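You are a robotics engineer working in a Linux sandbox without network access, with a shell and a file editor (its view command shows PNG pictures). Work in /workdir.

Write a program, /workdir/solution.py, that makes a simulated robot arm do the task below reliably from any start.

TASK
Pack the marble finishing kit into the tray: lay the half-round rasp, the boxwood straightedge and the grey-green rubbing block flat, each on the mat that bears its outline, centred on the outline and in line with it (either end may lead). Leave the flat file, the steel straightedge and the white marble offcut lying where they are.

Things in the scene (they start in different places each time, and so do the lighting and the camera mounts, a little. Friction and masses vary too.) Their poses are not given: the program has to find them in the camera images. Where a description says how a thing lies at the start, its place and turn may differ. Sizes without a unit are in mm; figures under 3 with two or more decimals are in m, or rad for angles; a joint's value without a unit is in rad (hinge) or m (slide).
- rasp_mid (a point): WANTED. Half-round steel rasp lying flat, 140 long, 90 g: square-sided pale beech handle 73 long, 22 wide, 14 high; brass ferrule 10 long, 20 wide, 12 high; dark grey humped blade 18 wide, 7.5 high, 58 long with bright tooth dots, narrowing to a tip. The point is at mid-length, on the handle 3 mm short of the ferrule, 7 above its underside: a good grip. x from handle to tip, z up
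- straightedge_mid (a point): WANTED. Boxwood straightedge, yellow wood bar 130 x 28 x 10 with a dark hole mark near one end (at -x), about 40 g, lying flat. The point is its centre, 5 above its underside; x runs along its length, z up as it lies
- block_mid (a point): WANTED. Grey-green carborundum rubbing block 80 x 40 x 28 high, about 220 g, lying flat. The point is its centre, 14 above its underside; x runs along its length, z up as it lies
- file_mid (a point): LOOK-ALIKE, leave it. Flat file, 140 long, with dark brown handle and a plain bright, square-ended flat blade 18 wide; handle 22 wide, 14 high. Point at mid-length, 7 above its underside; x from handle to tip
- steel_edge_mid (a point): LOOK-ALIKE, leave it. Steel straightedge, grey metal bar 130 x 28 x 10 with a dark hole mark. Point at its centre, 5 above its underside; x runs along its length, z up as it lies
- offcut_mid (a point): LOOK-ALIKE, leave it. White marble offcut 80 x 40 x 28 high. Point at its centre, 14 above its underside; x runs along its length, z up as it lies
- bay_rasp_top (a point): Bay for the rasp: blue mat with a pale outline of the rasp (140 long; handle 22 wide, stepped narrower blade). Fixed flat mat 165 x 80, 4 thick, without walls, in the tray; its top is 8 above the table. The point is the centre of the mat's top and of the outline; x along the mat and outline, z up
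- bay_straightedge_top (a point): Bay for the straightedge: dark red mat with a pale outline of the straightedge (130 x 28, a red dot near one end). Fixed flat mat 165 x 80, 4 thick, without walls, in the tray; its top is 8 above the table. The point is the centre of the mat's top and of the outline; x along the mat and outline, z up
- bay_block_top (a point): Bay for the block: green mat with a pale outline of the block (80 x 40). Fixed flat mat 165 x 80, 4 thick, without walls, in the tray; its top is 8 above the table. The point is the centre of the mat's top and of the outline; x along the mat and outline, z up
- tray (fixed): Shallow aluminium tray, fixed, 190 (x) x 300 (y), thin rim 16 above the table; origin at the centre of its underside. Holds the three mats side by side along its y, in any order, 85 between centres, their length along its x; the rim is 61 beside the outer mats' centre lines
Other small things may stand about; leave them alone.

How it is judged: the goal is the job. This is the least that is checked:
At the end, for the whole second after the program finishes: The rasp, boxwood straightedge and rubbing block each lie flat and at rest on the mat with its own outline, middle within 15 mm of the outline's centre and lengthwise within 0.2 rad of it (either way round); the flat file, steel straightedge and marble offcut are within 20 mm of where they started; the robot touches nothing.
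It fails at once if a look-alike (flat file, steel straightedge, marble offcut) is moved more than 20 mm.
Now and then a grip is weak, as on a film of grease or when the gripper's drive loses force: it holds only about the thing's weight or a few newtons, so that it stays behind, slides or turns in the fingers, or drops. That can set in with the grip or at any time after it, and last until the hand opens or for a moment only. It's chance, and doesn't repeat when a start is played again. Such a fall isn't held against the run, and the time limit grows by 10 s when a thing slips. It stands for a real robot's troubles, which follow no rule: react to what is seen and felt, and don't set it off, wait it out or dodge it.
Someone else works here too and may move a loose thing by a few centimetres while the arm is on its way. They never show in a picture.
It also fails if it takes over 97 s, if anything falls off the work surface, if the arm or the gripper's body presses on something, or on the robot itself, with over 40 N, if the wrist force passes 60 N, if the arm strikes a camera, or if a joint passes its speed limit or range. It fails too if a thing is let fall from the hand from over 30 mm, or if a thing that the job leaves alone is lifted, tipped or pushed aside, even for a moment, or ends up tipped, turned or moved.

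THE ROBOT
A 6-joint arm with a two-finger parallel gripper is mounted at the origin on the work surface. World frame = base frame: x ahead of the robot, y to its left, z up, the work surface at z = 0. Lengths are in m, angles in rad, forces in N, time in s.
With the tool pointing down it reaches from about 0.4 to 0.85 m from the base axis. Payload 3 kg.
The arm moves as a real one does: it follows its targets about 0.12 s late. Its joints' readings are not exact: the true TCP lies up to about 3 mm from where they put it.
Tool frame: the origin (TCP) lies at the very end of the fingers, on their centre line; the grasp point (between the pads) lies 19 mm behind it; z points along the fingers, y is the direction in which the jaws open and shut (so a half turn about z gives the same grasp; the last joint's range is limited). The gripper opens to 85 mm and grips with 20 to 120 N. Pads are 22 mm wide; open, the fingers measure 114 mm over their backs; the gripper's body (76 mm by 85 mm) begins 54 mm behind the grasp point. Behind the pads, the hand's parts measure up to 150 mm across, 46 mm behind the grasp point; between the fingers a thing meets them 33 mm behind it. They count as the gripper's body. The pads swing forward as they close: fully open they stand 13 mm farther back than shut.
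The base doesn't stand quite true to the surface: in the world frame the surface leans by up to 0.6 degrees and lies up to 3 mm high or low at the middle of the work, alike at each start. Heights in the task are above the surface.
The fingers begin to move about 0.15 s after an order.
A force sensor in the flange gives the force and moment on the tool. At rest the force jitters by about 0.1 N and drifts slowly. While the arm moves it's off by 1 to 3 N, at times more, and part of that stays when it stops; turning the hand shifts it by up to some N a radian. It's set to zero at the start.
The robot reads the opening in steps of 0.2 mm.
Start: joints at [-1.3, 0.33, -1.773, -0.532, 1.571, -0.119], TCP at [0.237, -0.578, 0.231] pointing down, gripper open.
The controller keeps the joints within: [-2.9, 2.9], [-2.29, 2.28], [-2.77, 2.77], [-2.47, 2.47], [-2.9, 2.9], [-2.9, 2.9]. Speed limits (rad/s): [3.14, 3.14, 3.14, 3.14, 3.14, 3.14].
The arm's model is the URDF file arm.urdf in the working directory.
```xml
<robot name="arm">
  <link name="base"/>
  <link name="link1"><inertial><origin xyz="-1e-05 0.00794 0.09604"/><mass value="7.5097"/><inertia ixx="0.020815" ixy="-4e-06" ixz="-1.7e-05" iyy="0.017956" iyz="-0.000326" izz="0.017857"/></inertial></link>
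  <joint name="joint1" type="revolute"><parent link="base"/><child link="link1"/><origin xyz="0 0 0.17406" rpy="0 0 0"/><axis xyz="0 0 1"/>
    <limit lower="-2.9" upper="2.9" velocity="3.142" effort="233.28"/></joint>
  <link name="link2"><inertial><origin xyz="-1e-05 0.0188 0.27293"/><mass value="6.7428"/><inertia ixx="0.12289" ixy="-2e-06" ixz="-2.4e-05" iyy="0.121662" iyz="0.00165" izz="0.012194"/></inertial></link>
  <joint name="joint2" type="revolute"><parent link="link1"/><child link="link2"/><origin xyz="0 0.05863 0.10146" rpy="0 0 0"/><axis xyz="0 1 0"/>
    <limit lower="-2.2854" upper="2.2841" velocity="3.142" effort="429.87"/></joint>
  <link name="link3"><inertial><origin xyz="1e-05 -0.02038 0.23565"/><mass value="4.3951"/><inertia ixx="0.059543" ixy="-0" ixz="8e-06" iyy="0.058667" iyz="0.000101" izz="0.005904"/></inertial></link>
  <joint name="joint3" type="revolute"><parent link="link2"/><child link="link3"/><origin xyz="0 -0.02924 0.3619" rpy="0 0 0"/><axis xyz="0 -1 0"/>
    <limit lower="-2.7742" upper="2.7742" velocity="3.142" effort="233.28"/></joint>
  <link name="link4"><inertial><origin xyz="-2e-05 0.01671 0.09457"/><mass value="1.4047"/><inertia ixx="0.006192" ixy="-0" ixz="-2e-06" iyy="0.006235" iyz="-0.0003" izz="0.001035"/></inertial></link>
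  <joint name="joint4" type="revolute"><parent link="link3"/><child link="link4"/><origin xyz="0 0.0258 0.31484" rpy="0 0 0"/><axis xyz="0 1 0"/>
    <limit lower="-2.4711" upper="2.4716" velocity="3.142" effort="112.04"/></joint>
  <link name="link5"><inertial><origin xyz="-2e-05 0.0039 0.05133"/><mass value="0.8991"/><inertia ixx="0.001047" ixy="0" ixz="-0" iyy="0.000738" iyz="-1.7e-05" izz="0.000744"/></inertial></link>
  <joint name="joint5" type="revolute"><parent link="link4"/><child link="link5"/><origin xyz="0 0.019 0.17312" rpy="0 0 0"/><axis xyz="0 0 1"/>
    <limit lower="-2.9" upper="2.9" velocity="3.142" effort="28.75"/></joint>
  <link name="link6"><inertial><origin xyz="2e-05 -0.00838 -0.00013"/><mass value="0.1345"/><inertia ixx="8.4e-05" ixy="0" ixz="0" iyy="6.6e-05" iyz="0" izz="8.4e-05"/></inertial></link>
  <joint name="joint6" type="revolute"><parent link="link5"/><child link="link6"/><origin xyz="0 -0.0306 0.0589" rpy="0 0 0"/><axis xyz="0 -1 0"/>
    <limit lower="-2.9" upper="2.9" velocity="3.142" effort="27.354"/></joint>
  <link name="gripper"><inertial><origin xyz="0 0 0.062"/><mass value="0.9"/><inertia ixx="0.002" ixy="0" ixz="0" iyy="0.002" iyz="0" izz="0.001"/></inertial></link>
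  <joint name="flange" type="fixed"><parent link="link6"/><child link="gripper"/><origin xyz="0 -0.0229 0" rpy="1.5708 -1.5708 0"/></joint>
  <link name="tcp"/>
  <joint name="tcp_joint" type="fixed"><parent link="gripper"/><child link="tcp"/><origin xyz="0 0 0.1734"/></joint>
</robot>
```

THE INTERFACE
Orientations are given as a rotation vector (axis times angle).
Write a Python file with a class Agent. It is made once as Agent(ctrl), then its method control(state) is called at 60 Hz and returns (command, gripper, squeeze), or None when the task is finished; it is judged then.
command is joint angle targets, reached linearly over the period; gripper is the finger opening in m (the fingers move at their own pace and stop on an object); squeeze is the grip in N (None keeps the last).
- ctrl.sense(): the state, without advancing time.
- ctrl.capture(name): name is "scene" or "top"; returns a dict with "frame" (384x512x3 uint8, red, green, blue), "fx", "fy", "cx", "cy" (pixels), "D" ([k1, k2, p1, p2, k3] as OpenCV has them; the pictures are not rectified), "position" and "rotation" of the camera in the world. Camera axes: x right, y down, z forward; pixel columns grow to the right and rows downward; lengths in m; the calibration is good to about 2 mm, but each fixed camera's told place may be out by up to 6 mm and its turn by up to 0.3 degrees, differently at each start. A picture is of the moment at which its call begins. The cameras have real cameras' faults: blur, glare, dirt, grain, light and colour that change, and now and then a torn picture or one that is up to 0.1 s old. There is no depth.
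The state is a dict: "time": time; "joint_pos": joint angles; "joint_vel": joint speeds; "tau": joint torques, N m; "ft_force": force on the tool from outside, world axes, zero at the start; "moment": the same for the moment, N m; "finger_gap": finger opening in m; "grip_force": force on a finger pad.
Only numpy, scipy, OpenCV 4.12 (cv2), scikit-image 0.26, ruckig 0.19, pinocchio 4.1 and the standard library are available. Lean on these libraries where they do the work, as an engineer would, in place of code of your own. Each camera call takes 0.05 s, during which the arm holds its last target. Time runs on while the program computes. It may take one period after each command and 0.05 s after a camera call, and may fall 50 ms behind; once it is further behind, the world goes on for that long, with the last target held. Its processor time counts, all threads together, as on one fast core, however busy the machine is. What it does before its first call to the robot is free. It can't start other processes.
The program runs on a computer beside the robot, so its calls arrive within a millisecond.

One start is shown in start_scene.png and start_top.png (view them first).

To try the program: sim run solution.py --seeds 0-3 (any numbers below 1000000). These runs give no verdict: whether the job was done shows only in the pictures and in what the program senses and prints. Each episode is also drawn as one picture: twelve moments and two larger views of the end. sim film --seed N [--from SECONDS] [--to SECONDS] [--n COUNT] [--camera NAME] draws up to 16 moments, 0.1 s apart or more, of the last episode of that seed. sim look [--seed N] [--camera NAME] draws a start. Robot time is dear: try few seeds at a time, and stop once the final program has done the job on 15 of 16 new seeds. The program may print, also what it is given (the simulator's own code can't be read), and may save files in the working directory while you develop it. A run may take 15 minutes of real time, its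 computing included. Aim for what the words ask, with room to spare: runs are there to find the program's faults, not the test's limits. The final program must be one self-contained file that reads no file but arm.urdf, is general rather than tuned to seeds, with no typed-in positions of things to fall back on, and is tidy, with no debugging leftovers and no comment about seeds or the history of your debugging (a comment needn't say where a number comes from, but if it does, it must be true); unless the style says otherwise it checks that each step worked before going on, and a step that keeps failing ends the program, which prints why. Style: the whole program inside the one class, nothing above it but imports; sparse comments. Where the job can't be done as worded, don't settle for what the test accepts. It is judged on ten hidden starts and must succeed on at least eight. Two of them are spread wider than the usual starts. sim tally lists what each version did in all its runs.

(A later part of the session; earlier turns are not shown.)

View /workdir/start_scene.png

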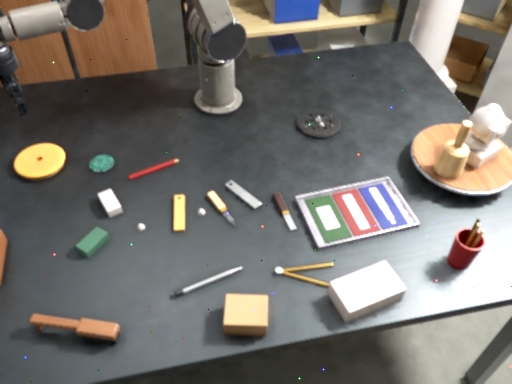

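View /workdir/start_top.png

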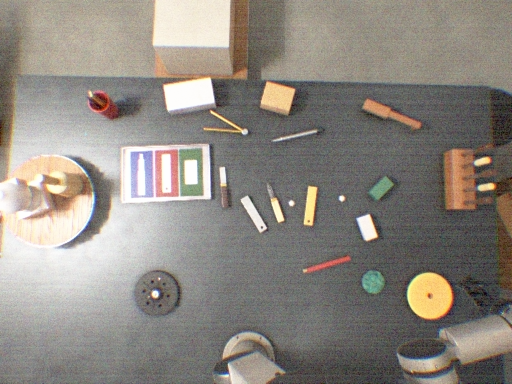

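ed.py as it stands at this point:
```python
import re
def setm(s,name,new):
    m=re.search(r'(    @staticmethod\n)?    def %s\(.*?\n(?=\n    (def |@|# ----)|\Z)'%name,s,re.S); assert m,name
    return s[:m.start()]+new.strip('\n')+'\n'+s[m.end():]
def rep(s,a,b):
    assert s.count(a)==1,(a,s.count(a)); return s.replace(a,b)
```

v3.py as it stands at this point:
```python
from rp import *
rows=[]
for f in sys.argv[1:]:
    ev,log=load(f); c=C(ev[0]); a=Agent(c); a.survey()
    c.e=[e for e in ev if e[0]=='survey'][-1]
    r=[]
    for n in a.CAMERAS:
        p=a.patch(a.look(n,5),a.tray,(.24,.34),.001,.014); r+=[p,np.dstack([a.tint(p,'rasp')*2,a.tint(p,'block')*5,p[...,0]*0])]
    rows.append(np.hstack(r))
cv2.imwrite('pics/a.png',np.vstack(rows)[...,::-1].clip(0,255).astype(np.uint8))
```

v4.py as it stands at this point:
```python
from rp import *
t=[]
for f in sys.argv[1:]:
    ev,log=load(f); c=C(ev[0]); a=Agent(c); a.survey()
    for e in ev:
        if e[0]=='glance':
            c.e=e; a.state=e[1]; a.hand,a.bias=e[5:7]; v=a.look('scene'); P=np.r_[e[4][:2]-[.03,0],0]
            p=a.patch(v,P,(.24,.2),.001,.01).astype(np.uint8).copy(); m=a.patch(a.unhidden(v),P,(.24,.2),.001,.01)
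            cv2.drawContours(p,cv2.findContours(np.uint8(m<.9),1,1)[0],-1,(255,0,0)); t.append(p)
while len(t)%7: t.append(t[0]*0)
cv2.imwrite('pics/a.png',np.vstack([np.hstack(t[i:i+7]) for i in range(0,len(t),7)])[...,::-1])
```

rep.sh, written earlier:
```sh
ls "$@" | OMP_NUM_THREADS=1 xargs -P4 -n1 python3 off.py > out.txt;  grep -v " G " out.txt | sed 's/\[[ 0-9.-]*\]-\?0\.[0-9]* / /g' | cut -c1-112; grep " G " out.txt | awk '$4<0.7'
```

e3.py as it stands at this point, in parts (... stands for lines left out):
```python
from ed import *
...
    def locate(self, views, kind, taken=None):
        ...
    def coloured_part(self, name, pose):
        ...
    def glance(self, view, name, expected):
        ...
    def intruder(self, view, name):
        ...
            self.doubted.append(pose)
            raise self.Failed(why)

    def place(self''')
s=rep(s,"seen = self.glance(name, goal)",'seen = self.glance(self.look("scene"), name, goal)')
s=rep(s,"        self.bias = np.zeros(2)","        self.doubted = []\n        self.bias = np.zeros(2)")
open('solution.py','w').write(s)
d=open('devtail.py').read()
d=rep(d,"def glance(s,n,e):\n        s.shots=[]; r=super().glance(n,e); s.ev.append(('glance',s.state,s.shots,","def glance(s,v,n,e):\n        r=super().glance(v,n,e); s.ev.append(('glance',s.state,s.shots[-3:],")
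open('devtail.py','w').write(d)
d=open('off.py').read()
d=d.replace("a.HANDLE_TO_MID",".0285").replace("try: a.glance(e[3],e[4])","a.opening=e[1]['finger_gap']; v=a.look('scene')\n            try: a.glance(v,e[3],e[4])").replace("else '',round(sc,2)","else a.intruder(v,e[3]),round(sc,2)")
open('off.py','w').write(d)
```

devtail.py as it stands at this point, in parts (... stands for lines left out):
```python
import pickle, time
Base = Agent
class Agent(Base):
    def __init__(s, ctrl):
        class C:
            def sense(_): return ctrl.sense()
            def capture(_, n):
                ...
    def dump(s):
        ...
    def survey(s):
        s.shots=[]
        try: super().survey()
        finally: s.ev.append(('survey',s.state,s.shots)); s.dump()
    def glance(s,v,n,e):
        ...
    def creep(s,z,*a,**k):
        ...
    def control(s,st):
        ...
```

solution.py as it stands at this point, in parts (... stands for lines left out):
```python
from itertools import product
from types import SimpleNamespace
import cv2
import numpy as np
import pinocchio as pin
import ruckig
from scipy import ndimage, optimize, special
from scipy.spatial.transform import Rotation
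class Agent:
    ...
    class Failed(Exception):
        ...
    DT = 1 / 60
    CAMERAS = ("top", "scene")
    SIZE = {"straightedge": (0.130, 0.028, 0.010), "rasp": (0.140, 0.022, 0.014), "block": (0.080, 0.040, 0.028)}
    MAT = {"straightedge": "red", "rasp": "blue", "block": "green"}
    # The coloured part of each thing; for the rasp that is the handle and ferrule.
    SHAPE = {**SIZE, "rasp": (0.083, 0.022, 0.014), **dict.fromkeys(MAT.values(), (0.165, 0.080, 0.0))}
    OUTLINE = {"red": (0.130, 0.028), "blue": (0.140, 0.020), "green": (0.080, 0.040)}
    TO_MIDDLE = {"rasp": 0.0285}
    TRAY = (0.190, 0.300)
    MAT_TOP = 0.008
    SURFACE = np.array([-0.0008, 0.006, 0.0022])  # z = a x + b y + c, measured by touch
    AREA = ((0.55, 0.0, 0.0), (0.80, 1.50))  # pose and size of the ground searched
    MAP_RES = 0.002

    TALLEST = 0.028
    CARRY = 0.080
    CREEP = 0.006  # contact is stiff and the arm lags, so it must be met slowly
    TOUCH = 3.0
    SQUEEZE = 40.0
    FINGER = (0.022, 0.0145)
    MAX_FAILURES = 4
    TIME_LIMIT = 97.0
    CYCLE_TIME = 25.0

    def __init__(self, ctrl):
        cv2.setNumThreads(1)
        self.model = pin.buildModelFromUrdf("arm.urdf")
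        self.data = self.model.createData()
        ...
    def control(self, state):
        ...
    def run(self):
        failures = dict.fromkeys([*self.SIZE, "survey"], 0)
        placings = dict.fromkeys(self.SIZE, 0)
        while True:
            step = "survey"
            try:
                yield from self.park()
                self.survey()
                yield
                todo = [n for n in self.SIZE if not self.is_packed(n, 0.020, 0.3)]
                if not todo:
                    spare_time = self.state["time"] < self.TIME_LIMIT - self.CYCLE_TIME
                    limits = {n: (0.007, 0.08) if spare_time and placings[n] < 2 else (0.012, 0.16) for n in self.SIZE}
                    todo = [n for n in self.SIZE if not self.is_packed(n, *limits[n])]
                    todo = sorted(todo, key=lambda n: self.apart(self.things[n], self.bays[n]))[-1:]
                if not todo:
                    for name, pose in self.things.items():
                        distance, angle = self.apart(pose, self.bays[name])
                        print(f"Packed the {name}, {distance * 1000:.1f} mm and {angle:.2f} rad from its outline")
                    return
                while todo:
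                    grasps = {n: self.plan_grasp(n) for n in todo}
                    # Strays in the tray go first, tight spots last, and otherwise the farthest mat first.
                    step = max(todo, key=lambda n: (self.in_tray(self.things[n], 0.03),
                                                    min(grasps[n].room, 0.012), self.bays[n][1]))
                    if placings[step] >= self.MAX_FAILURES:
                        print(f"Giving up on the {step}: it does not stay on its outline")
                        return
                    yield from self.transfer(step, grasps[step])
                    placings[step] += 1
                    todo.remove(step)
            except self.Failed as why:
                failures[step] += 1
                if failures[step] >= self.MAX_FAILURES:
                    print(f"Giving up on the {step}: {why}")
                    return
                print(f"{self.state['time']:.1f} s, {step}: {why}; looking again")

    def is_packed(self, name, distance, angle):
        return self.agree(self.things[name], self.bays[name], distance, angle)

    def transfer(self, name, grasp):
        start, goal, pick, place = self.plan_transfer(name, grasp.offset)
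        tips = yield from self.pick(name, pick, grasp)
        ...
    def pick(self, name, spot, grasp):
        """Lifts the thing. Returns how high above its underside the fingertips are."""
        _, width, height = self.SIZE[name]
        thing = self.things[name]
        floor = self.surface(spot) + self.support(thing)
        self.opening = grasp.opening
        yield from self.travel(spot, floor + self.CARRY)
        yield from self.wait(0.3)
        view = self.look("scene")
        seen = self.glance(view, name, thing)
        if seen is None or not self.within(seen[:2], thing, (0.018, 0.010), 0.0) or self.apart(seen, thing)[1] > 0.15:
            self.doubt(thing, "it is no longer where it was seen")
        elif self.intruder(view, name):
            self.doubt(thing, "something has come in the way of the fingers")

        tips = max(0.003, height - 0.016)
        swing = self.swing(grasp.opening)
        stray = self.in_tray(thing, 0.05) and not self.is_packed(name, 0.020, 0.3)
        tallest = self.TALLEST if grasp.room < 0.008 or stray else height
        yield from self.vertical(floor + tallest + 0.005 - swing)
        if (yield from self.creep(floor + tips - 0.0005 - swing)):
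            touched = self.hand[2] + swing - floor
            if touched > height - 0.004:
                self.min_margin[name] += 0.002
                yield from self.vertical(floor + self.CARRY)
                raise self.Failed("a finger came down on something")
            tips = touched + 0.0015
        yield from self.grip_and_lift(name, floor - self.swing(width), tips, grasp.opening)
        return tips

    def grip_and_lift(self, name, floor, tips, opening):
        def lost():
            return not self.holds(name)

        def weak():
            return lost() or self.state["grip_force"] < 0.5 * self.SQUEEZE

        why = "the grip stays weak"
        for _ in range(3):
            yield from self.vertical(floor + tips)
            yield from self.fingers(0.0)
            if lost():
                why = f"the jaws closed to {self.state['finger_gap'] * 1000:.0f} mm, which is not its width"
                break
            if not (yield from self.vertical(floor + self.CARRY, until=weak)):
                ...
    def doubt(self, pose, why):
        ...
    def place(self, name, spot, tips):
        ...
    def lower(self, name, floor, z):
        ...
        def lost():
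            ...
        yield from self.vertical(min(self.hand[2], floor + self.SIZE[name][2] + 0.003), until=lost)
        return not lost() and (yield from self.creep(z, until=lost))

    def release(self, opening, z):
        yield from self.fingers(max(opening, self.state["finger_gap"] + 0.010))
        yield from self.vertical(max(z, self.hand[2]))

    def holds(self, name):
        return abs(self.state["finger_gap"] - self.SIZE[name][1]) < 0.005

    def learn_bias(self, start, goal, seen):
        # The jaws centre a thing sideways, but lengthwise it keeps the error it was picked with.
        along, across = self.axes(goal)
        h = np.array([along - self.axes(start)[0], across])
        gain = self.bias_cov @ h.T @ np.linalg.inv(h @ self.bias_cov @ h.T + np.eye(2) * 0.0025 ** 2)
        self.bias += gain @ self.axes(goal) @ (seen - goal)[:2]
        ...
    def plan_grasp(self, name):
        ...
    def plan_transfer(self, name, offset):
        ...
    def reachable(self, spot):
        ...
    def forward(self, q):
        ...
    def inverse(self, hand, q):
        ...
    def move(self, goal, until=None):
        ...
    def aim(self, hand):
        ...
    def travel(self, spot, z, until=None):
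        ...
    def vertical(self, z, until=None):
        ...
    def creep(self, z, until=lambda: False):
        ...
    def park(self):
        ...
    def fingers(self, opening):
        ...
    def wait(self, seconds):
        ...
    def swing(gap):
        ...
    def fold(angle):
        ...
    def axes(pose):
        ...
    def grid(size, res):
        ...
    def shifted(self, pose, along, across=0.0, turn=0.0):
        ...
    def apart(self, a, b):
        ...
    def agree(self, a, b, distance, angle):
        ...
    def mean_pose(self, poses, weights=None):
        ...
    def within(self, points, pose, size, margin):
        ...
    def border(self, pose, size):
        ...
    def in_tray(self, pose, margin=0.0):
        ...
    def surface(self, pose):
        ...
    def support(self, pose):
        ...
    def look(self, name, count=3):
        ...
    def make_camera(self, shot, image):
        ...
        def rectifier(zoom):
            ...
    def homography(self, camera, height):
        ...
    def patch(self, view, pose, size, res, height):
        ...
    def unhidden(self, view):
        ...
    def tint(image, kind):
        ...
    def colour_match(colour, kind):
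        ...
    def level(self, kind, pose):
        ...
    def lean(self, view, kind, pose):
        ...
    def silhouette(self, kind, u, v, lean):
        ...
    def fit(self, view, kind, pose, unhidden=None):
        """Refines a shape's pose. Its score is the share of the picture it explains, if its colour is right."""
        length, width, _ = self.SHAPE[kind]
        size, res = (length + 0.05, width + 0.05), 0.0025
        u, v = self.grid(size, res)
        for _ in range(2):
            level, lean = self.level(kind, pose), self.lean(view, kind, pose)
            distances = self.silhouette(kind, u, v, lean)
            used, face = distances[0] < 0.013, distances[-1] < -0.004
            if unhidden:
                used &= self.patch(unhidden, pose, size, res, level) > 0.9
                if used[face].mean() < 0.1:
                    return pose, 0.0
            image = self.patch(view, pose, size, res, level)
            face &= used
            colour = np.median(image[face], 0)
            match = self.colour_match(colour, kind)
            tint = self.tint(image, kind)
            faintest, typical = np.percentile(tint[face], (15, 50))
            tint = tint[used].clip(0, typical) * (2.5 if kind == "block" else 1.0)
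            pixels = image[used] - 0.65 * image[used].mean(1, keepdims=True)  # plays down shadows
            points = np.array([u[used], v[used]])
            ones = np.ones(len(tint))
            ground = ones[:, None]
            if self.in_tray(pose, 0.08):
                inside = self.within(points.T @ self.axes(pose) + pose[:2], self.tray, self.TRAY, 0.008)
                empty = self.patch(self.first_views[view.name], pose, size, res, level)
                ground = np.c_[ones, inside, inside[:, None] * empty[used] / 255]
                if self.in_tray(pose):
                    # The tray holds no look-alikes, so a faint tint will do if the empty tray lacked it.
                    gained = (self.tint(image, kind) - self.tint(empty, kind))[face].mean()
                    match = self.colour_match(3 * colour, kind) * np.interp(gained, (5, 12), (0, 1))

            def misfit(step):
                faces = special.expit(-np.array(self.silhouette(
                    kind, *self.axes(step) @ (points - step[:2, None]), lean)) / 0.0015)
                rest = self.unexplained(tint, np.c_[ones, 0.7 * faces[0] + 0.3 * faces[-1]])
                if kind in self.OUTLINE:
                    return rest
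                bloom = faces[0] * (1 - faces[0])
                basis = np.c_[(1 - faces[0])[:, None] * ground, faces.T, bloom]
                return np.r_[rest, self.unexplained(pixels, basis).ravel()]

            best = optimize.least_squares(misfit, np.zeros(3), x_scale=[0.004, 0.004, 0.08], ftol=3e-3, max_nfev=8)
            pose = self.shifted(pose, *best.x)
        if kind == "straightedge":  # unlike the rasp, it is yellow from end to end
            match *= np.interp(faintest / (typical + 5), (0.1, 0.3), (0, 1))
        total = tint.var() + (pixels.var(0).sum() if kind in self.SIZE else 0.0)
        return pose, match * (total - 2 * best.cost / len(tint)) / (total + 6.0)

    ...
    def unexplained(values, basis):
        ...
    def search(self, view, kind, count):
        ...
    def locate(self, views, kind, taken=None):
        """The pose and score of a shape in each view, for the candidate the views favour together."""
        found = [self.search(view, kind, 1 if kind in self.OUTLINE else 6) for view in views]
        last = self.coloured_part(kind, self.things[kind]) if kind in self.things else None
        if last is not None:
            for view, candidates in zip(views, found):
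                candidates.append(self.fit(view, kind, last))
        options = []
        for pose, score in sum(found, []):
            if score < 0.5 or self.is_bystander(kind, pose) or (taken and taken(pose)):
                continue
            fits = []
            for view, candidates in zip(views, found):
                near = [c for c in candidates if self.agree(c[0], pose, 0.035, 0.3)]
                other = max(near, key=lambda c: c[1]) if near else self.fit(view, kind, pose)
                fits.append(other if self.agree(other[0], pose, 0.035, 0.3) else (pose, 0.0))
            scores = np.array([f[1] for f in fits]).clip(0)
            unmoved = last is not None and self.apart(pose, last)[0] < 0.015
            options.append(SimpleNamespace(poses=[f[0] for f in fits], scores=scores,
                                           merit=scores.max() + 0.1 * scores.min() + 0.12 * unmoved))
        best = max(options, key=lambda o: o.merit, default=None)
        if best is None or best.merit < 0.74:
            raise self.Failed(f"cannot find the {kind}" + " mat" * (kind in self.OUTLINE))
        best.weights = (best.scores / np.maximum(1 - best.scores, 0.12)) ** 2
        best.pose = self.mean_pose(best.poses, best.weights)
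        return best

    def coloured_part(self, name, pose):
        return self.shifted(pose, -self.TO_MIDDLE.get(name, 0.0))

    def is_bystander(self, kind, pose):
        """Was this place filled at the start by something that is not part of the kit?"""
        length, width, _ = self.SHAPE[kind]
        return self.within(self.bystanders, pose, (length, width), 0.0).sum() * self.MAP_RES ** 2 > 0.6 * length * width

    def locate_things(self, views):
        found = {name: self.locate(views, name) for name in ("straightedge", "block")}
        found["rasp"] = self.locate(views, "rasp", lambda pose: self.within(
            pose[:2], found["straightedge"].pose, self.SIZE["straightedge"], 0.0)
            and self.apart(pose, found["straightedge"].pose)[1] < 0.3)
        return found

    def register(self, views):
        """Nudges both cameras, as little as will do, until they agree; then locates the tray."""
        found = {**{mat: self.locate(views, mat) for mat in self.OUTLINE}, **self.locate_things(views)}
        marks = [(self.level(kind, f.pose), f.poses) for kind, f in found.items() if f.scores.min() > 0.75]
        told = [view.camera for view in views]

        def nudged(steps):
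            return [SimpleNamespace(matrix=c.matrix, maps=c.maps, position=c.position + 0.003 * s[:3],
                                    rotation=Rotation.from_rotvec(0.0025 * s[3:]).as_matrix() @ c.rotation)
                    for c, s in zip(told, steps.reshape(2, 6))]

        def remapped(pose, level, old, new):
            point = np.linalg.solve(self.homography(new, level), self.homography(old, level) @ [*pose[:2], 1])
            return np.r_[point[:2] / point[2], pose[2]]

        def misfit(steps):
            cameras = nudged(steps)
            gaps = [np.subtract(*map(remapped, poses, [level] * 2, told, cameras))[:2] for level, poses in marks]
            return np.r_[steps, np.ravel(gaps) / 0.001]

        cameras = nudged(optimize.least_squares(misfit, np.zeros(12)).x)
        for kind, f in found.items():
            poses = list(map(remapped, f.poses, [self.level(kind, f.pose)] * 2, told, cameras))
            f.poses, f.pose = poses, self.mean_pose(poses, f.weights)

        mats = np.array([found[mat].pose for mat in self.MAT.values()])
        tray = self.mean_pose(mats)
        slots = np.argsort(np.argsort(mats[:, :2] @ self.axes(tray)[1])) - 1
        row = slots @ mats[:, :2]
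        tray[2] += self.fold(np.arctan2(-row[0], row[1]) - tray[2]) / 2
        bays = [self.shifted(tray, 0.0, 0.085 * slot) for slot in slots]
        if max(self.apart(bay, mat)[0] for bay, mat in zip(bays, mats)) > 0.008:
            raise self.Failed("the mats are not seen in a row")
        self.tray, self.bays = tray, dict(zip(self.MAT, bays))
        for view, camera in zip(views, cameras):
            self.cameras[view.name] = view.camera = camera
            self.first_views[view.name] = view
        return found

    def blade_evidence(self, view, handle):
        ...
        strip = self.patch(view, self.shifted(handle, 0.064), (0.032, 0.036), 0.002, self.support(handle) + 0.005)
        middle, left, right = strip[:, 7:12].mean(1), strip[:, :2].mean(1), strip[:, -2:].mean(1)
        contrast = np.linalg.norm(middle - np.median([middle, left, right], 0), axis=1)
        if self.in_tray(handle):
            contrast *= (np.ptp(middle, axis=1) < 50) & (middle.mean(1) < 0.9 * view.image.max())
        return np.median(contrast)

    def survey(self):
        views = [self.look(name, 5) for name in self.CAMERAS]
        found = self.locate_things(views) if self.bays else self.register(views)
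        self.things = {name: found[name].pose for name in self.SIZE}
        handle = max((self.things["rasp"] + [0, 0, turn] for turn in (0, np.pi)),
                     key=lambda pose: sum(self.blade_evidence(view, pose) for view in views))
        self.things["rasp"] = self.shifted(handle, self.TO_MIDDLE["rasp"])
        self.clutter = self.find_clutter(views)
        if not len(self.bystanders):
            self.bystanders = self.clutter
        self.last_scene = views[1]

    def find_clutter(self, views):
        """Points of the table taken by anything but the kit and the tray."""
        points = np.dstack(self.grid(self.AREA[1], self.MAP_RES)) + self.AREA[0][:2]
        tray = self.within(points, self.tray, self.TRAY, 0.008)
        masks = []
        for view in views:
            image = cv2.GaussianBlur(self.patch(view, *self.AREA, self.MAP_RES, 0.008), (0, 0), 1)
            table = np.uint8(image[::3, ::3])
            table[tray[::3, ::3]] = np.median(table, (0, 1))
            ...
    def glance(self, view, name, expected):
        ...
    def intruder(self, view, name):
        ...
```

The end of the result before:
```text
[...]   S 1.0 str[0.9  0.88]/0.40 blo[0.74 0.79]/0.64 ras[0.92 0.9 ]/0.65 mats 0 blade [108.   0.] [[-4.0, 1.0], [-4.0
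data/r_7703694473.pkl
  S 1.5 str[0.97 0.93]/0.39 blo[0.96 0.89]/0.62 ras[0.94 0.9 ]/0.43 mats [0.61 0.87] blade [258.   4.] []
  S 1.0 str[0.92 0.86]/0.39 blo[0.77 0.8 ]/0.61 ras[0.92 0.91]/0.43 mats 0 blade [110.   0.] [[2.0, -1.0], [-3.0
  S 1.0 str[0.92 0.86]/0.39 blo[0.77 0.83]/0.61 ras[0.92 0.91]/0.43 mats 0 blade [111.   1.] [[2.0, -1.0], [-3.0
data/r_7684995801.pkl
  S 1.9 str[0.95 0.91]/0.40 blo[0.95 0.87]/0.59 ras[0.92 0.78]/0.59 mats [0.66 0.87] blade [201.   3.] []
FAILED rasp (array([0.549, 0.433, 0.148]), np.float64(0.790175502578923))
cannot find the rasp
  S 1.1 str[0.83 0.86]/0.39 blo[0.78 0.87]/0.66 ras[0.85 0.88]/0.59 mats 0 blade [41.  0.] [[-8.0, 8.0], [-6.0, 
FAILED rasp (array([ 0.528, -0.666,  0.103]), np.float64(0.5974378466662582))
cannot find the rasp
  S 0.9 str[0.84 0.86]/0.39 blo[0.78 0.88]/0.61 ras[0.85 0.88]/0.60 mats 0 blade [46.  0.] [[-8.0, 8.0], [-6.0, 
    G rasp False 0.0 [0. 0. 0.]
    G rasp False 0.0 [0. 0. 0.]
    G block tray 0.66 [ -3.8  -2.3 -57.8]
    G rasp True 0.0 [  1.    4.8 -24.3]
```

```bash
cd /workdir; cat > e7.py <<'E'
from ed import *
s=open('solution.py').read()
s=rep(s,'''                    gained = (self.tint(image, kind) - self.tint(empty, kind))[face].mean()
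                    match = self.colour_match(3 * colour, kind) * np.interp(gained, (5, 12), (0, 1))
''','''                    gained = (self.tint(image, kind) - self.tint(empty, kind))[face]
                    richer = gained >= np.median(gained)
                    match = self.colour_match(3 * image[face][richer].mean(0), kind)
                    match *= np.interp(gained[richer].mean(), (5, 12), (0, 1))
''')
s=rep(s,'''            colour = np.median(image[face], 0)
            match = self.colour_match(colour, kind)
''','''            match = self.colour_match(np.median(image[face], 0), kind)
''')
s=rep(s,"tint[used].clip(0, typical)","tint[used].clip(0, max(typical, 20))")
s=setm(s,'locate_things','''
    def locate_things(self, views):
        """Locates the kit. A thing last seen on its outline may be left out if it cannot be seen now."""
        def on_straightedge(pose):
            bar = found["straightedge"].pose if "straightedge" in found else self.things["straightedge"]
            return self.within(pose[:2], bar, self.SIZE["straightedge"], 0.0) and self.apart(pose, bar)[1] < 0.3

        found = {}
        for name in self.SIZE:
            try:
                found[name] = self.locate(views, name, on_straightedge if name == "rasp" else None)
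            except self.Failed:
                if name not in self.things or not self.is_packed(name, *self.ROUGHLY):
                    raise
        return found
''')
s=setm(s,'survey','''
    def survey(self):
        """Updates what is known of the table. Returns the names of the things that were not seen."""
        views = [self.look(name, 5) for name in self.CAMERAS]
        found = self.locate_things(views) if self.bays else self.register(views)
        self.things.update({name: found[name].pose for name in self.SIZE if name in found})
        if "rasp" in found:
            handle = max((found["rasp"].pose + [0, 0, turn] for turn in (0, np.pi)),
                         key=lambda pose: sum(self.blade_evidence(view, pose) for view in views))
            self.things["rasp"] = self.shifted(handle, self.TO_MIDDLE["rasp"])
        self.clutter = self.find_clutter(views)
        if not len(self.bystanders):
            self.bystanders = self.clutter
        self.last_scene = views[1]
        return [name for name in self.SIZE if name not in found]
''')
s=s.replace("0.020, 0.3)","*self.ROUGHLY)")
s=rep(s,"                self.survey()\n","                unseen = self.survey()\n")
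s=rep(s,'''                todo = [n for n in self.SIZE if not self.is_packed(n, *self.ROUGHLY)]
                if not todo:
                    spare_time = self.state["time"] < self.TIME_LIMIT - self.CYCLE_TIME
                    limits = {n: (0.007, 0.08) if spare_time and placings[n] < 2 else (0.012, 0.16) for n in self.SIZE}
                    todo = [n for n in self.SIZE if not self.is_packed(n, *limits[n])]
                    todo = sorted(todo, key=lambda n: self.apart(self.things[n], self.bays[n]))[-1:]
''','''                todo = self.still_to_do([n for n in self.SIZE if n not in unseen], placings)
                if unseen and not todo:
                    raise self.Failed(f"cannot see the {unseen[0]}")
''')
s=rep(s,'''    def is_packed(''','''    def still_to_do(self, names, placings):
        """The things not yet on their outlines, or else the one most in need of re-seating."""
        spare_time = self.state["time"] < self.TIME_LIMIT - self.CYCLE_TIME
        untidy = [n for n in names
                  if not self.is_packed(n, *(self.NEATLY if spare_time and placings[n] < 2 else self.PASSABLY))]
        untidy.sort(key=lambda n: self.apart(self.things[n], self.bays[n]))
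        return [n for n in names if not self.is_packed(n, *self.ROUGHLY)] or untidy[-1:]

    def is_packed(''')
s=rep(s,"    MAX_FAILURES = 4\n","    NEATLY, PASSABLY, ROUGHLY = (0.007, 0.08), (0.012, 0.16), (0.020, 0.3)  # distance and angle\n    MAX_FAILURES = 4\n")
open('solution.py','w').write(s)
d=open('devtail.py').read()
d=rep(d,"try: super().survey()","try: return super().survey()")
open('devtail.py','w').write(d)
E
python3 e7.py; sh rep.sh data/r_*
cat > inj.py <<'E'

Base2=Agent
class Agent(Base2):
    n=0
    def travel(s,spot,z,until=None):
        if until is None: return (yield from super().travel(spot,z))
        s.n+=1; rng=np.random.default_rng(int(s.tray[0]*1e6)); k=rng.integers(1,4); fr=rng.uniform(.1,.65); d0=np.linalg.norm(s.hand[:2]-spot[:2])
        def u():
            if s.n==k and s.opening==0 and np.linalg.norm(s.hand[:2]-spot[:2])<fr*d0+.05: s.opening=s.state['finger_gap']+.012; print('INJECT',s.state['time'],s.hand.round(3),s.tray.round(3))
            return until()
        return (yield from super().travel(spot,z,u))
E
mv data/r_* data/old; cat solution.py devtail.py inj.py > devinj.py; sim run devinj.py --seeds 16-19
```

```text
data/r_7612116527.pkl
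  S 1.6 str[0.95 0.95]/0.35 ras[0.91 0.92]/0.41 blo[0.95 0.92]/0.64 mats [0.73 0.89] blade [206.   3.] []
  S 0.9 str[0.89 0.88]/0.36 ras[0.89 0.92]/0.42 blo[0.89 0.87]/0.65 mats 0 blade [129.   8.] [[-1.0, 5.0], [-3.0
data/r_7612177769.pkl
  S 1.8 str[0.15 0.89]/0.27 ras[0.83 0.89]/0.60 blo[0.95 0.91]/0.66 mats [0.67 0.88] blade [207.   2.] []
  S 1.0 str[0.87 0.85]/0.40 ras[0.13 0.83]/0.59 blo[0.5  0.82]/0.66 mats 0 blade [88.  0.] [[-1.0, 1.0], [-4.0, 
data/r_7611818790.pkl
  S 1.9 str[0.96 0.89]/0.01 ras[0.97 0.89]/0.61 blo[0.91 0.88]/0.63 mats [0.75 0.83] blade [241.   2.] []
  S 1.3 str[0.89 0.84]/0.30 ras[0.96 0.89]/0.60 blo[0.87 0.83]/0.62 mats 0 blade [254.   4.] [[-2.0, 1.0], [4.0,
  S 1.0 str[0.89 0.84]/0.27 ras[0.9  0.84]/0.60 blo[0.87 0.84]/0.62 mats 0 blade [166.  14.] [[-2.0, 1.0], [-0.0
data/r_7611813042.pkl
  S 1.9 str[0.9  0.89]/0.24 ras[0.91 0.91]/0.56 blo[0.94 0.93]/0.66 mats [0.8  0.86] blade [245.   4.] []
  S 1.0 str[0.89 0.89]/0.22 ras[0.89 0.91]/0.43 blo[0.78 0.75]/0.66 mats 0 blade [262.   6.] [[-1.0, 1.0], [10.0
  S 0.9 str[0.89 0.89]/0.64 ras[0.89 0.87]/0.43 blo[0.8  0.76]/0.67 mats 0 blade [138.   0.] [[-0.0, 1.0], [-2.0
  S 1.0 str[0.9  0.89]/0.54 ras[0.89 0.87]/0.43 blo[0.74 0.71]/0.67 mats 0 blade [142.   1.] [[-1.0, 1.0], [-2.0
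data/r_7672730524.pkl
  S 2.0 str[0.95 0.95]/0.42 ras[0.89 0.93]/0.56 blo[0.96 0.85]/0.65 mats [0.8  0.81] blade [241.   4.] []
  S 1.1 str[0.88 0.86]/0.43 ras[0.9 0.9]/0.54 blo[0.89 0.88]/0.65 mats 0 blade [124.   9.] [[-3.0, 4.0], [3.0, -
data/r_7676023735.pkl
  S 1.7 str[0.97 0.91]/0.40 ras[0.95 0.92]/0.64 blo[0.95 0.92]/0.62 mats [0.57 0.88] blade [170.   6.] []
  S 0.9 str[0.9  0.88]/0.40 ras[0.88 0.85]/0.64 blo[0.65 0.81]/0.63 mats 0 blade [178.   4.] [[-4.0, 1.0], [-1.0
  S 0.9 str[0.9  0.88]/0.40 ras[0.92 0.9 ]/0.64 blo[0.65 0.82]/0.62 mats 0 blade [105.   0.] [[-4.0, 1.0], [-4.0
  S 1.0 str[0.9  0.88]/0.40 ras[0.92 0.9 ]/0.65 blo[0.74 0.79]/0.64 mats 0 blade [108.   0.] [[-4.0, 1.0], [-4.0
data/r_7703694473.pkl
  S 1.7 str[0.97 0.93]/0.39 ras[0.94 0.9 ]/0.43 blo[0.96 0.89]/0.62 mats [0.59 0.87] blade [258.   4.] []
  S 0.9 str[0.92 0.86]/0.39 ras[0.92 0.91]/0.43 blo[0.77 0.8 ]/0.61 mats 0 blade [110.   0.] [[2.0, -1.0], [-3.0
  S 1.0 str[0.92 0.86]/0.39 ras[0.92 0.91]/0.43 blo[0.77 0.83]/0.61 mats 0 blade [111.   1.] [[2.0, -1.0], [-3.0
data/r_7684995801.pkl
  S 2.1 str[0.95 0.91]/0.40 ras[0.92 0.78]/0.59 blo[0.95 0.87]/0.59 mats [0.66 0.87] blade [201.   3.] []
  S 1.2 str[0.82 0.86]/0.40 ras[0.79 0.87]/0.60 blo[0.76 0.88]/0.62 mats 0 blade [37.  0.] [[-8.0, 8.0], [-6.0, 
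  S 1.2 str[0.84 0.86]/0.39 ras[0.85 0.88]/0.59 blo[0.78 0.87]/0.66 mats 0 blade [43.  0.] [[-8.0, 8.0], [-6.0, 
  S 1.2 str[0.81 0.87]/0.41 ras[0.8  0.87]/0.60 blo[0.76 0.89]/0.65 mats 0 blade [40.  0.] [[-8.0, 8.0], [-6.0, 
  S 1.2 str[0.84 0.86]/0.39 ras[0.85 0.88]/0.60 blo[0.78 0.88]/0.61 mats 0 blade [45.  0.] [[-8.0, 8.0], [-6.0, 
    G block tray 0.66 [ -3.8  -2.3 -57.8]
    G rasp True 0.0 [  1.    4.4 -23.2]
seed 16: ran (64.08 s, 3.14 s of it while the program computed)
  peaks (forces smoothed over 0.04 s; joint_speed as a share of its limit): {'wrist_N': 12.58, 'joint_speed': 0.32}; upsets: ['rasp was moved 20 mm at 3.3 s']
  printed:
    data/r_8268547804.pkl
    4.0 glance straightedge [ 0.662 -0.1    2.008] [  0.6   0.1 -10.1] bias [0. 0.]
    13.6   touch at 12.0 mm, 11.1 above the end
    15.3 glance straightedge [0.423 0.396 3.081] [0.  3.3 4. ] bias [0. 0.]
    17.5 glance block [ 0.468 -0.16   2.219] [-3.7  4.3 30.7] bias [-1.2  1.8]
    INJECT 24.975 [ 0.505  0.05   0.084 -0.538] [ 0.418  0.311 -0.06 ]
    26.7 s, block: it slipped out on the way; looking again
    32.9 glance block [ 0.491  0.137 -0.023] [-3.  -1.8 49.6] bias [-1.2  1.8]
    37.1   touch at 15.8 mm, 4.3 above the end
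    39.0 s, block: the jaws closed to 46 mm, which is not its width; looking again
    44.8 glance block [ 0.491  0.136 -0.003] [-0.3 -1.8 45.7] bias [-1.2  1.8]
    48.9   touch at 15.8 mm, 4.4 above the end
    50.9 s, block: the jaws closed to 46 mm, which is not its width; looking again
    56.7 glance block [ 0.492  0.137 -0.007] [ 0.  -2.5 75.9] bias [-1.2  1.8]
    60.8   touch at 15.8 mm, 4.3 above the end
    Giving up on the block: the jaws closed to 45 mm, which is not its width
seed 17: ran (74.52 s, 4.27 s of it while the program computed)
  peaks (forces smoothed over 0.04 s; joint_speed as a share of its limit): {'wrist_N': 10.18, 'joint_speed': 0.59}
  printed:
    data/r_8269146242.pkl
    3.8 glance rasp [ 0.555 -0.07   0.531] None bias [0. 0.]
    3.8 s, rasp: it is no longer where it was seen; looking again
    9.3 glance rasp [ 0.555 -0.07   0.531] None bias [0. 0.]
    INJECT 15.975 [0.635 0.193 0.089 0.091] [ 0.629  0.205 -0.049]
    17.3 s, rasp: it slipped out on the way; looking again
    23.1 glance block [ 0.432 -0.288  0.399] [ 0.1 -0.   8. ] bias [0. 0.]
    35.4   touch at 21.0 mm, 11.2 above the end
    37.1 glance block [ 0.629  0.205 -0.049] [ -4.3   6.1 -16.1] bias [0. 0.]
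    39.1 glance straightedge [ 0.607 -0.262  1.582] [ 0.3 -0.2  0.7] bias [-0.4  5. ]
    48.8   touch at 11.7 mm, 10.8 above the end
    50.5 glance straightedge [0.625 0.12  3.092] [ 1.7 -1.8  1.5] bias [-0.4  5. ]
    56.6 glance block [ 0.626  0.213 -0.037] [ -1.8  -1.2 -13. ] bias [1.2 4.6]
    67.8   touch at 20.8 mm, 10.9 above the end
    69.4 glance block [ 0.629  0.205 -0.049] [ -0.    0.  -40.6] bias [1.2 4.6]
    Packed the straightedge, 1.9 mm and 0.00 rad from its outline
    Packed the rasp, 2.7 mm and 0.01 rad from its outline
    Packed the block, 1.0 mm and 0.02 rad from its outline
seed 18: ran (73.67 s, 3.45 s of it while the program computed)
  peaks (forces smoothed over 0.04 s; joint_speed as a share of its limit): {'wrist_N': 7.32, 'joint_speed': 0.75}; upsets: ['rasp was moved 35 mm at 3.5 s']
  printed:
    data/r_8268362168.pkl
    4.3 glance rasp [ 0.642 -0.068  0.826] [31.1 17.2 -4.4] bias [0. 0.]
    4.3 s, rasp: it is no longer where it was seen; looking again
    10.2 glance rasp [ 0.671 -0.052  0.824] [  2.3   0.9 -11.9] bias [0. 0.]
    20.9   touch at 11.6 mm, 10.7 above the end
    22.6 glance rasp [ 0.478  0.379 -0.167] [-2.9  4.9 -5.3] bias [0. 0.]
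    24.7 glance block [ 0.508 -0.141  1.316] [ -0.6  -0.1 -16.6] bias [-0.   3.5]
    37.1   touch at 21.2 mm, 11.3 above the end
    38.7 glance block [ 0.463  0.295 -0.167] [  1.    4.7 -12.6] bias [-0.   3.5]
    41.0 glance straightedge [ 0.445 -0.297  1.989] [ 0.5  0.2 -4.4] bias [1.8 4.8]
    INJECT 47.325 [ 0.504  0.05   0.087 -0.485] [0.463 0.295 2.975]
    48.9 s, straightedge: it slipped out on the way; looking again
    54.9 glance straightedge [0.464 0.119 2.069] [-4.5 -0.3 35.1] bias [1.8 4.8]
    67.0   touch at 11.1 mm, 10.1 above the end
    68.7 glance straightedge [0.449 0.211 2.975] [ 5.   0.3 -3.6] bias [1.8 4.8]
    Packed the straightedge, 2.3 mm and 0.00 rad from its outline
    Packed the rasp, 9.7 mm and 0.00 rad from its outline
    Packed the block, 5.7 mm and 0.02 rad from its outline
seed 19: ran (68.23 s, 3.65 s of it while the program computed)
  peaks (forces smoothed over 0.04 s; joint_speed as a share of its limit): {'wrist_N': 5.82, 'joint_speed': 0.61}
  printed:
    data/r_8268838902.pkl
    4.2 glance straightedge [ 0.641 -0.107  1.718] [  0.5  -0.4 -14.2] bias [0. 0.]
    INJECT 10.4 [ 0.609  0.289  0.088 -0.511] [0.54  0.321 2.969]
    11.8 s, straightedge: it slipped out on the way; looking again
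    17.2 glance block [ 0.415 -0.267  1.93 ] [0.1 0.2 4.5] bias [0. 0.]
    29.8   touch at 21.2 mm, 11.3 above the end
    31.5 glance block [0.54  0.321 2.969] [ 0.4  6.  13.2] bias [0. 0.]
    33.4 glance rasp [ 0.486 -0.13   0.467] [-0.4 -0.1  9.1] bias [-2.   3.4]
    44.0   touch at 11.6 mm, 10.7 above the end
    45.7 glance rasp [ 0.525  0.237 -0.173] [-6.5  2.5 -6.6] bias [-2.   3.4]
    52.5 glance straightedge [0.563 0.412 2.819] [ 0.2  0.8 -2.5] bias [-4.4  5.7]
    61.2   touch at 10.9 mm, 10.0 above the end
    62.9 glance straightedge [0.554 0.405 2.969] [-0.3  0.4  5.9] bias [-4.4  5.7]
    Packed the straightedge, 1.5 mm and 0.01 rad from its outline
    Packed the rasp, 4.0 mm and 0.00 rad from its outline
    Packed the block, 5.2 mm and 0.01 rad from its outline
seed 16 drawn, picture: /workdir/pics/film_35_16.png
seed 17 drawn, picture: /workdir/pics/film_35_17.png
seed 18 drawn, picture: /workdir/pics/film_35_18.png
seed 19 drawn, picture: /workdir/pics/film_35_19.png
4 run
```

```bash
cd /workdir; python3 v3.py data/r_8268547804.pkl data/r_8268362168.pkl data/r_8269146242.pkl; cp pics/a.png pics/b.png; python3 v4.py data/r_8269146242.pkl; python3 -c "
import cv2,numpy as np
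a,b=cv2.imread('pics/a.png'),cv2.imread('pics/b.png');cv2.imwrite('pics/a.png',np.vstack([b,a[:241,:b.shape[1]]]))"; python3 off.py data/r_8268362168.pkl data/r_8269146242.pkl
```

View /workdir/pics/a.png

```text
data/r_8268362168.pkl
  S 1.6 str[0.9 0.9]/0.32[-0.  0.]0.00 ras[0.55 0.91]/0.66[ 0.3 -0.2]-0.00 blo[0.95 0.92]/0.64[ 0.5 -0.2]0.01 mats [0.85 0.84] blade [223.   7.] []
    G rasp True 0.94 [31.1 17.2 -4.4]
  S 0.9 str[0.9  0.91]/0.26[-0.2  0. ]-0.00 ras[0.67 0.94]/0.65[-9.2 -7.2]-0.01 blo[0.95 0.92]/0.63[ 0.3 -0.1]0.00 mats 0 blade [200.   7.] []
    G rasp False 0.9 [  2.3   0.9 -11.9]
    G rasp tray 0.89 [-2.9  4.9 -5.3]
    G block False 0.9 [ -0.6  -0.1 -16.6]
    G block tray 0.84 [  1.    4.7 -12.6]
    G strai False 0.91 [ 0.5  0.2 -4.4]
  S 1.1 str[0.88 0.85]/0.33[11.3 -2.3]-0.10 ras[0.71 0.89]/0.65[3.1 1.1]0.01 blo[0.83 0.84]/0.63[1.2 0.4]-0.01 mats 0 blade [42.  7.] [[-5.0, 6.0], [2.0, 5.0]]
    G strai False 0.9 [-4.5 -0.3 35.1]
    G strai tray 0.87 [ 5.   0.3 -3.6]
  S 1.1 str[0.92 0.86]/0.59[1.3 0.3]0.00 ras[0.62 0.89]/0.65[3.9 0.3]0.01 blo[0.83 0.84]/0.63[1.2 0.3]-0.01 mats 0 blade [36.  8.] [[2.0, 1.0], [-7.0, 7.0], [2.0, 5.0]]
data/r_8269146242.pkl
  S 1.6 str[0.97 0.89]/0.31[0.4 0.3]0.00 ras[0.94 0.19]/0.57[ 2.1 -0.5]-0.01 blo[0.93 0.94]/0.62[-0.2  0.1]-0.02 mats [0.78 0.28] blade [260.   3.] []
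    G rasp False 0.38 [-0.9  1.4 25.8]
  S 0.9 str[0.97 0.88]/0.31[0.4 0.2]-0.00 ras[0.94 0.25]/0.57[ 2.1 -0.5]-0.01 blo[0.93 0.94]/0.68[-0.2  0.2]-0.02 mats 0 blade [262.   2.] []
    G rasp False 0.39 [-0.7  1.4 25.8]
  S 1.0 str[0.97 0.88]/0.31[0.4 0.2]-0.00 ras[0.9  0.38]/0.57[-5.4  4.4]0.07 blo[0.93 0.94]/0.62[-0.1  0.2]-0.02 mats 0 blade [61.  0.] [[3.0, 0.0]]
    G block False 0.95 [ 0.1 -0.   8. ]
    G block tray 0.76 [ -4.3   6.1 -16.1]
    G strai False 0.87 [ 0.3 -0.2  0.7]
    G strai tray 0.88 [ 1.7 -1.8  1.5]
  S 1.0 str[0.93 0.85]/0.31[-3.5  0.9]0.00 ras[0.9 0.5]/0.57[-5.9  4.9]0.07 blo[0.9  0.75]/0.63[1.6 2. ]0.01 mats 0 blade [61.  0.] [[-2.0, -1.0], [3.0, 0.0], [-3.0, 8.0]]
    G block tray 0.74 [ -1.8  -1.2 -13. ]
    G block tray 0.81 [ -0.    0.  -40.6]
  S 0.9 str[0.93 0.86]/0.31[-3.6  1. ]0.00 ras[0.9  0.51]/0.57[-5.5  4.7]0.08 blo[0.83 0.8 ]/0.62[0.3 1.6]0.04 mats 0 blade [62.  0.] [[-2.0, -1.0], [3.0, 0.0], [-0.0, 1.0]]
```

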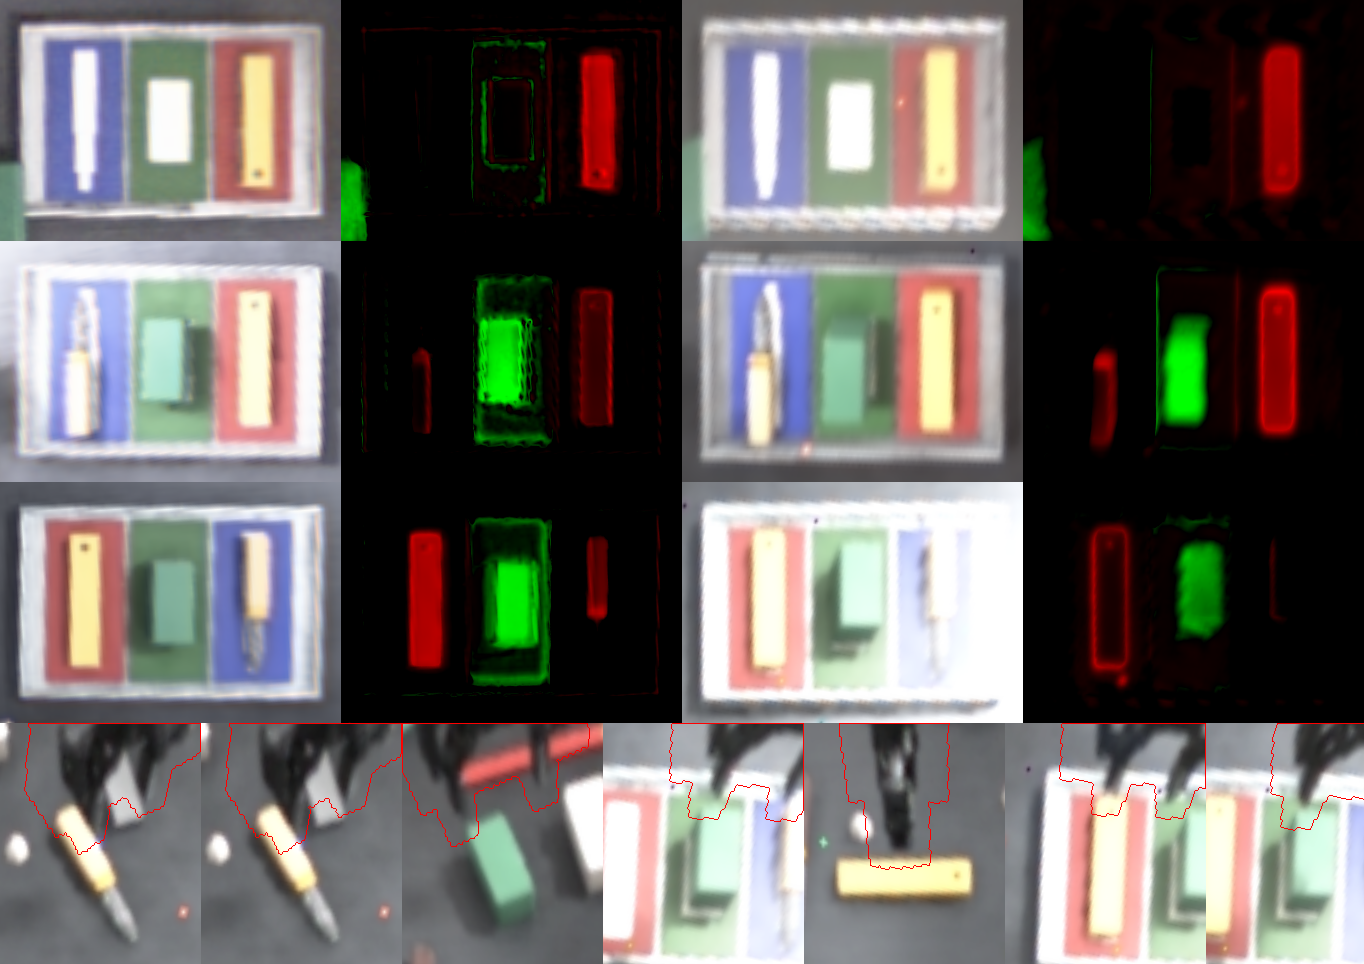

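```bash
cd /workdir; cat > e8.py <<'E'
from ed import *
s=open('solution.py').read()
s=setm(s,'holds','''
    def holds(self, name):
        return -0.005 < self.state["finger_gap"] - self.SIZE[name][1] < 0.010  # wider if it lies askew
''')
s=rep(s,'''            match = self.colour_match(np.median(image[face], 0), kind)
            tint = self.tint(image, kind)
            faintest, typical = np.percentile(tint[face], (15, 50))
''','''            tint = self.tint(image, kind)
            faintest, typical = np.percentile(tint[face], (15, 50))
            colour = np.median(image[face & (tint >= typical)], 0)
            match = self.colour_match(colour * (1.5 if colour[1] > 245 else 1.0), kind)  # glare bleaches it
''')
s=rep(s,"best.merit < 0.74:","best.merit < (0.5 if kind in self.OUTLINE else 0.75):")
s=rep(s,"zip(bays, mats)) > 0.008","zip(bays, mats)) > 0.010")
s=rep(s,'''        tallest = self.TALLEST''','''        if stray and grasp.room < 0.003 and height > self.RIM + 0.008:
            tips = max(tips, self.RIM + 0.003 - self.support(thing))
        tallest = self.TALLEST''')
s=rep(s,"    MAT_TOP = 0.008\n","    RIM = 0.016\n    MAT_TOP = 0.008\n")
s=rep(s,'''        def weak():
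            return lost() or self.state["grip_force"] < 0.5 * self.SQUEEZE

''','''        def weak():
            forces.append(self.state["grip_force"])
            return lost() or max(forces[-3:]) < 0.5 * self.SQUEEZE

        forces = []
''')
open('solution.py','w').write(s)
E
python3 e8.py; sh rep.sh data/r_* data/s*.pkl | grep "mats \[\|FAIL\| G \|cannot"; mv data/r_* data/old;  cat solution.py devtail.py inj.py > devinj.py; sim run devinj.py --seeds 16,20,21 
```

```text
  S 1.8 str[0.96 0.94]/0.38 ras[0.95 0.93]/0.64 blo[0.94 0.93]/0.64 mats [0.66 0.86] blade [186.   2.] []
  S 2.3 str[0.96 0.92]/0.22 ras[0.94 0.94]/0.63 blo[0.93 0.86]/0.60 mats [0.78 0.79] blade [165.   3.] []
  S 2.0 str[0.9 0.9]/0.41 ras[0.89 0.91]/0.66 blo[0.95 0.92]/0.64 mats [0.85 0.84] blade [222.   7.] []
  S 1.8 str[0.97 0.89]/0.35 ras[0.94 0.84]/0.57 blo[0.93 0.94]/0.62 mats [0.78 0.28] blade [271.   2.] []
  S 1.9 str[0.9  0.91]/0.39 ras[0.76 0.88]/0.42 blo[0.9  0.93]/0.61 mats [0.88 0.81] blade [146.   0.] []
  S 1.9 str[0.95 0.95]/0.39 ras[0.91 0.92]/0.41 blo[0.95 0.92]/0.65 mats [0.73 0.89] blade [205.   2.] []
  S 1.9 str[0.94 0.95]/0.40 ras[0.93 0.92]/0.66 blo[0.97 0.86]/0.42 mats [0.61 0.82] blade [164.   0.] []
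  S 2.0 str[0.8  0.89]/0.36 ras[0.82 0.89]/0.60 blo[0.95 0.9 ]/0.66 mats [0.65 0.88] blade [208.   3.] []
  S 1.7 str[0.96 0.92]/0.35 ras[0.93 0.93]/0.48 blo[0.94 0.92]/0.00 mats [0.83 0.87] blade [187.   3.] []
  S 1.9 str[0.96 0.95]/0.31 ras[0.94 0.86]/0.56 blo[0.95 0.95]/0.61 mats [0.78 0.83] blade [261.  23.] []
  S 1.8 str[0.95 0.87]/0.40 ras[0.94 0.82]/0.49 blo[0.95 0.8 ]/0.65 mats [0.74 0.84] blade [234.  20.] []
  S 2.0 str[0.96 0.89]/0.42 ras[0.92 0.93]/0.64 blo[0.88 0.93]/0.61 mats [0.57 0.87] blade [187.  27.] []
  S 1.8 str[0.97 0.96]/0.38 ras[0.96 0.94]/0.61 blo[0.95 0.87]/0.62 mats [0.79 0.87] blade [180.   1.] []
  S 2.3 str[0.96 0.96]/0.35 ras[0.93 0.93]/0.43 blo[0.96 0.9 ]/0.58 mats [0.8  0.75] blade [167.   4.] []
  S 2.1 str[0.96 0.89]/0.27 ras[0.96 0.88]/0.61 blo[0.91 0.88]/0.63 mats [0.75 0.83] blade [239.   1.] []
  S 1.8 str[0.9  0.89]/0.29 ras[0.91 0.91]/0.43 blo[0.94 0.93]/0.66 mats [0.81 0.86] blade [241.   4.] []
seed 16: ran (91.37 s, 3.63 s of it while the program computed)
  peaks (forces smoothed over 0.04 s; joint_speed as a share of its limit): {'wrist_N': 12.28, 'joint_speed': 0.51}; upsets: ['rasp was moved 20 mm at 2.9 s']
  printed:
    data/r_8658084687.pkl
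    3.7 glance straightedge [ 0.662 -0.1    2.008] [  0.6   0.2 -10.4] bias [0. 0.]
    13.3   touch at 12.0 mm, 11.1 above the end
    15.0 glance straightedge [0.423 0.396 3.082] [-0.1  3.3  4.6] bias [0. 0.]
    17.2 glance block [ 0.468 -0.16   2.219] [-3.8  4.5 39.5] bias [-1.3  1.8]
    29.6   touch at 21.4 mm, 11.5 above the end
    31.2 glance block [0.418 0.311 3.082] [ -1.3   0.3 -17.9] bias [-1.3  1.8]
    33.0 glance rasp [ 0.504 -0.032  3.518] [20.3 -4.  -1.3] bias [-1.8  1.7]
    33.0 s, rasp: it is no longer where it was seen; looking again
    38.2 glance rasp [ 0.523 -0.036  3.524] [ 0.8  0.2 -9.3] bias [-1.8  1.7]
    INJECT 44.8 [0.476 0.139 0.088 0.104] [ 0.418  0.311 -0.06 ]
    46.2 s, rasp: it slipped out on the way; looking again
    52.7 glance rasp [ 0.486  0.211 -0.023] [ 1.   0.1 17.1] bias [-1.8  1.7]
    63.9   touch at 17.8 mm, 16.9 above the end
    65.5 glance rasp [ 0.413  0.226 -0.06 ] [ -3.6   0.4 -18.9] bias [-1.8  1.7]
    72.0 glance rasp [0.353 0.23  3.072] [-1.5  1.  -5.9] bias [-1.8  1.7]
    84.5   touch at 9.8 mm, 8.8 above the end
    86.2 glance rasp [0.413 0.226 3.082] [ 4.2 -0.7 11.2] bias [-1.8  1.7]
    Packed the straightedge, 2.6 mm and 0.01 rad from its outline
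    Packed the rasp, 2.9 mm and 0.01 rad from its outline
    Packed the block, 3.0 mm and 0.01 rad from its outline
seed 20: ran (74.74 s, 3.46 s of it while the program computed)
  peaks (forces smoothed over 0.04 s; joint_speed as a share of its limit): {'wrist_N': 10.69, 'joint_speed': 0.4}; upsets: ['rasp was moved 26 mm at 2.7 s']
  printed:
    data/r_8660017433.pkl
    3.7 glance rasp [ 0.52  -0.367  3.494] None bias [0. 0.]
    3.7 s, rasp: it is no longer where it was seen; looking again
    9.1 glance rasp [ 0.499 -0.351  3.492] [-0.2 -0.5  2.5] bias [0. 0.]
    20.3   touch at 11.5 mm, 10.5 above the end
    22.0 glance rasp [0.391 0.242 3.151] [-1.4 -1.7 -7.1] bias [0. 0.]
    24.2 glance block [ 0.382 -0.216  2.675] [-0.7  1.4 22.1] bias [-0.2 -0.8]
    35.5   touch at 27.6 mm, 17.7 above the end
    37.1 glance block [0.392 0.157 3.151] [ -6.2  -1.2 -60.8] bias [-0.2 -0.8]
    38.8 glance straightedge [ 0.574 -0.135  2.666] [-2.4  0.6  6.5] bias [-1.8 -2.3]
    INJECT 47.4833 [ 0.549  0.095  0.085 -0.267] [0.391 0.242 0.01 ]
    49.2 s, straightedge: it slipped out on the way; looking again
    55.6 glance straightedge [ 0.514  0.209 -0.082] [ -3.6   2.6 -20.2] bias [-1.8 -2.3]
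    67.7   touch at 11.2 mm, 10.3 above the end
    69.4 glance straightedge [0.39  0.327 0.01 ] [-1.9  3.2 -5.8] bias [-1.8 -2.3]
    Packed the straightedge, 2.9 mm and 0.01 rad from its outline
    Packed the rasp, 3.2 mm and 0.01 rad from its outline
    Packed the block, 6.8 mm and 0.05 rad from its outline
seed 21: ran (83.77 s, 4.18 s of it while the program computed)
  peaks (forces smoothed over 0.04 s; joint_speed as a share of its limit): {'wrist_N': 5.64, 'joint_speed': 0.73}
  printed:
    data/r_8659799527.pkl
    4.2 glance rasp [ 0.408 -0.11   0.503] [-0.4 -0.1 -5.5] bias [0. 0.]
    INJECT 10.7083 [0.515 0.    0.085 0.22 ] [0.586 0.14  2.98 ]
    12.3 s, rasp: it slipped out on the way; looking again
    18.4 glance rasp [ 0.587  0.128 -0.021] [  0.2  -0.1 -13. ] bias [0. 0.]
    30.8   touch at 11.4 mm, 10.5 above the end
    32.5 glance rasp [ 0.6    0.223 -0.161] [-3.   6.8 -1.5] bias [0. 0.]
    34.6 glance straightedge [ 0.586 -0.401  1.306] [-0.2  0.1 -2.3] bias [0.7 4.8]
    44.3   touch at 11.4 mm, 10.6 above the end
    46.0 glance straightedge [ 0.586  0.14  -0.161] [ 0.4  1.5 10.7] bias [0.7 4.8]
    48.0 glance block [ 0.577 -0.166  1.477] None bias [1.3 5.2]
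    48.0 s, block: it is no longer where it was seen; looking again
    52.8 glance block [ 0.577 -0.166  1.478] None bias [1.3 5.2]
    60.4 s, block: it slipped out while being lifted; looking again
    65.0 glance block [ 0.579 -0.167  1.478] None bias [1.3 5.2]
    77.4   touch at 21.1 mm, 11.3 above the end
    79.0 glance block [0.572 0.056 2.98 ] [0.6 1.1 7.8] bias [1.3 5.2]
    Packed the straightedge, 1.9 mm and 0.01 rad from its outline
    Packed the rasp, 6.3 mm and 0.01 rad from its outline
    Packed the block, 3.2 mm and 0.01 rad from its outline
seed 16 drawn, picture: /workdir/pics/film_38_16.png
seed 20 drawn, picture: /workdir/pics/film_38_20.png
seed 21 drawn, picture: /workdir/pics/film_38_21.png
3 run
```

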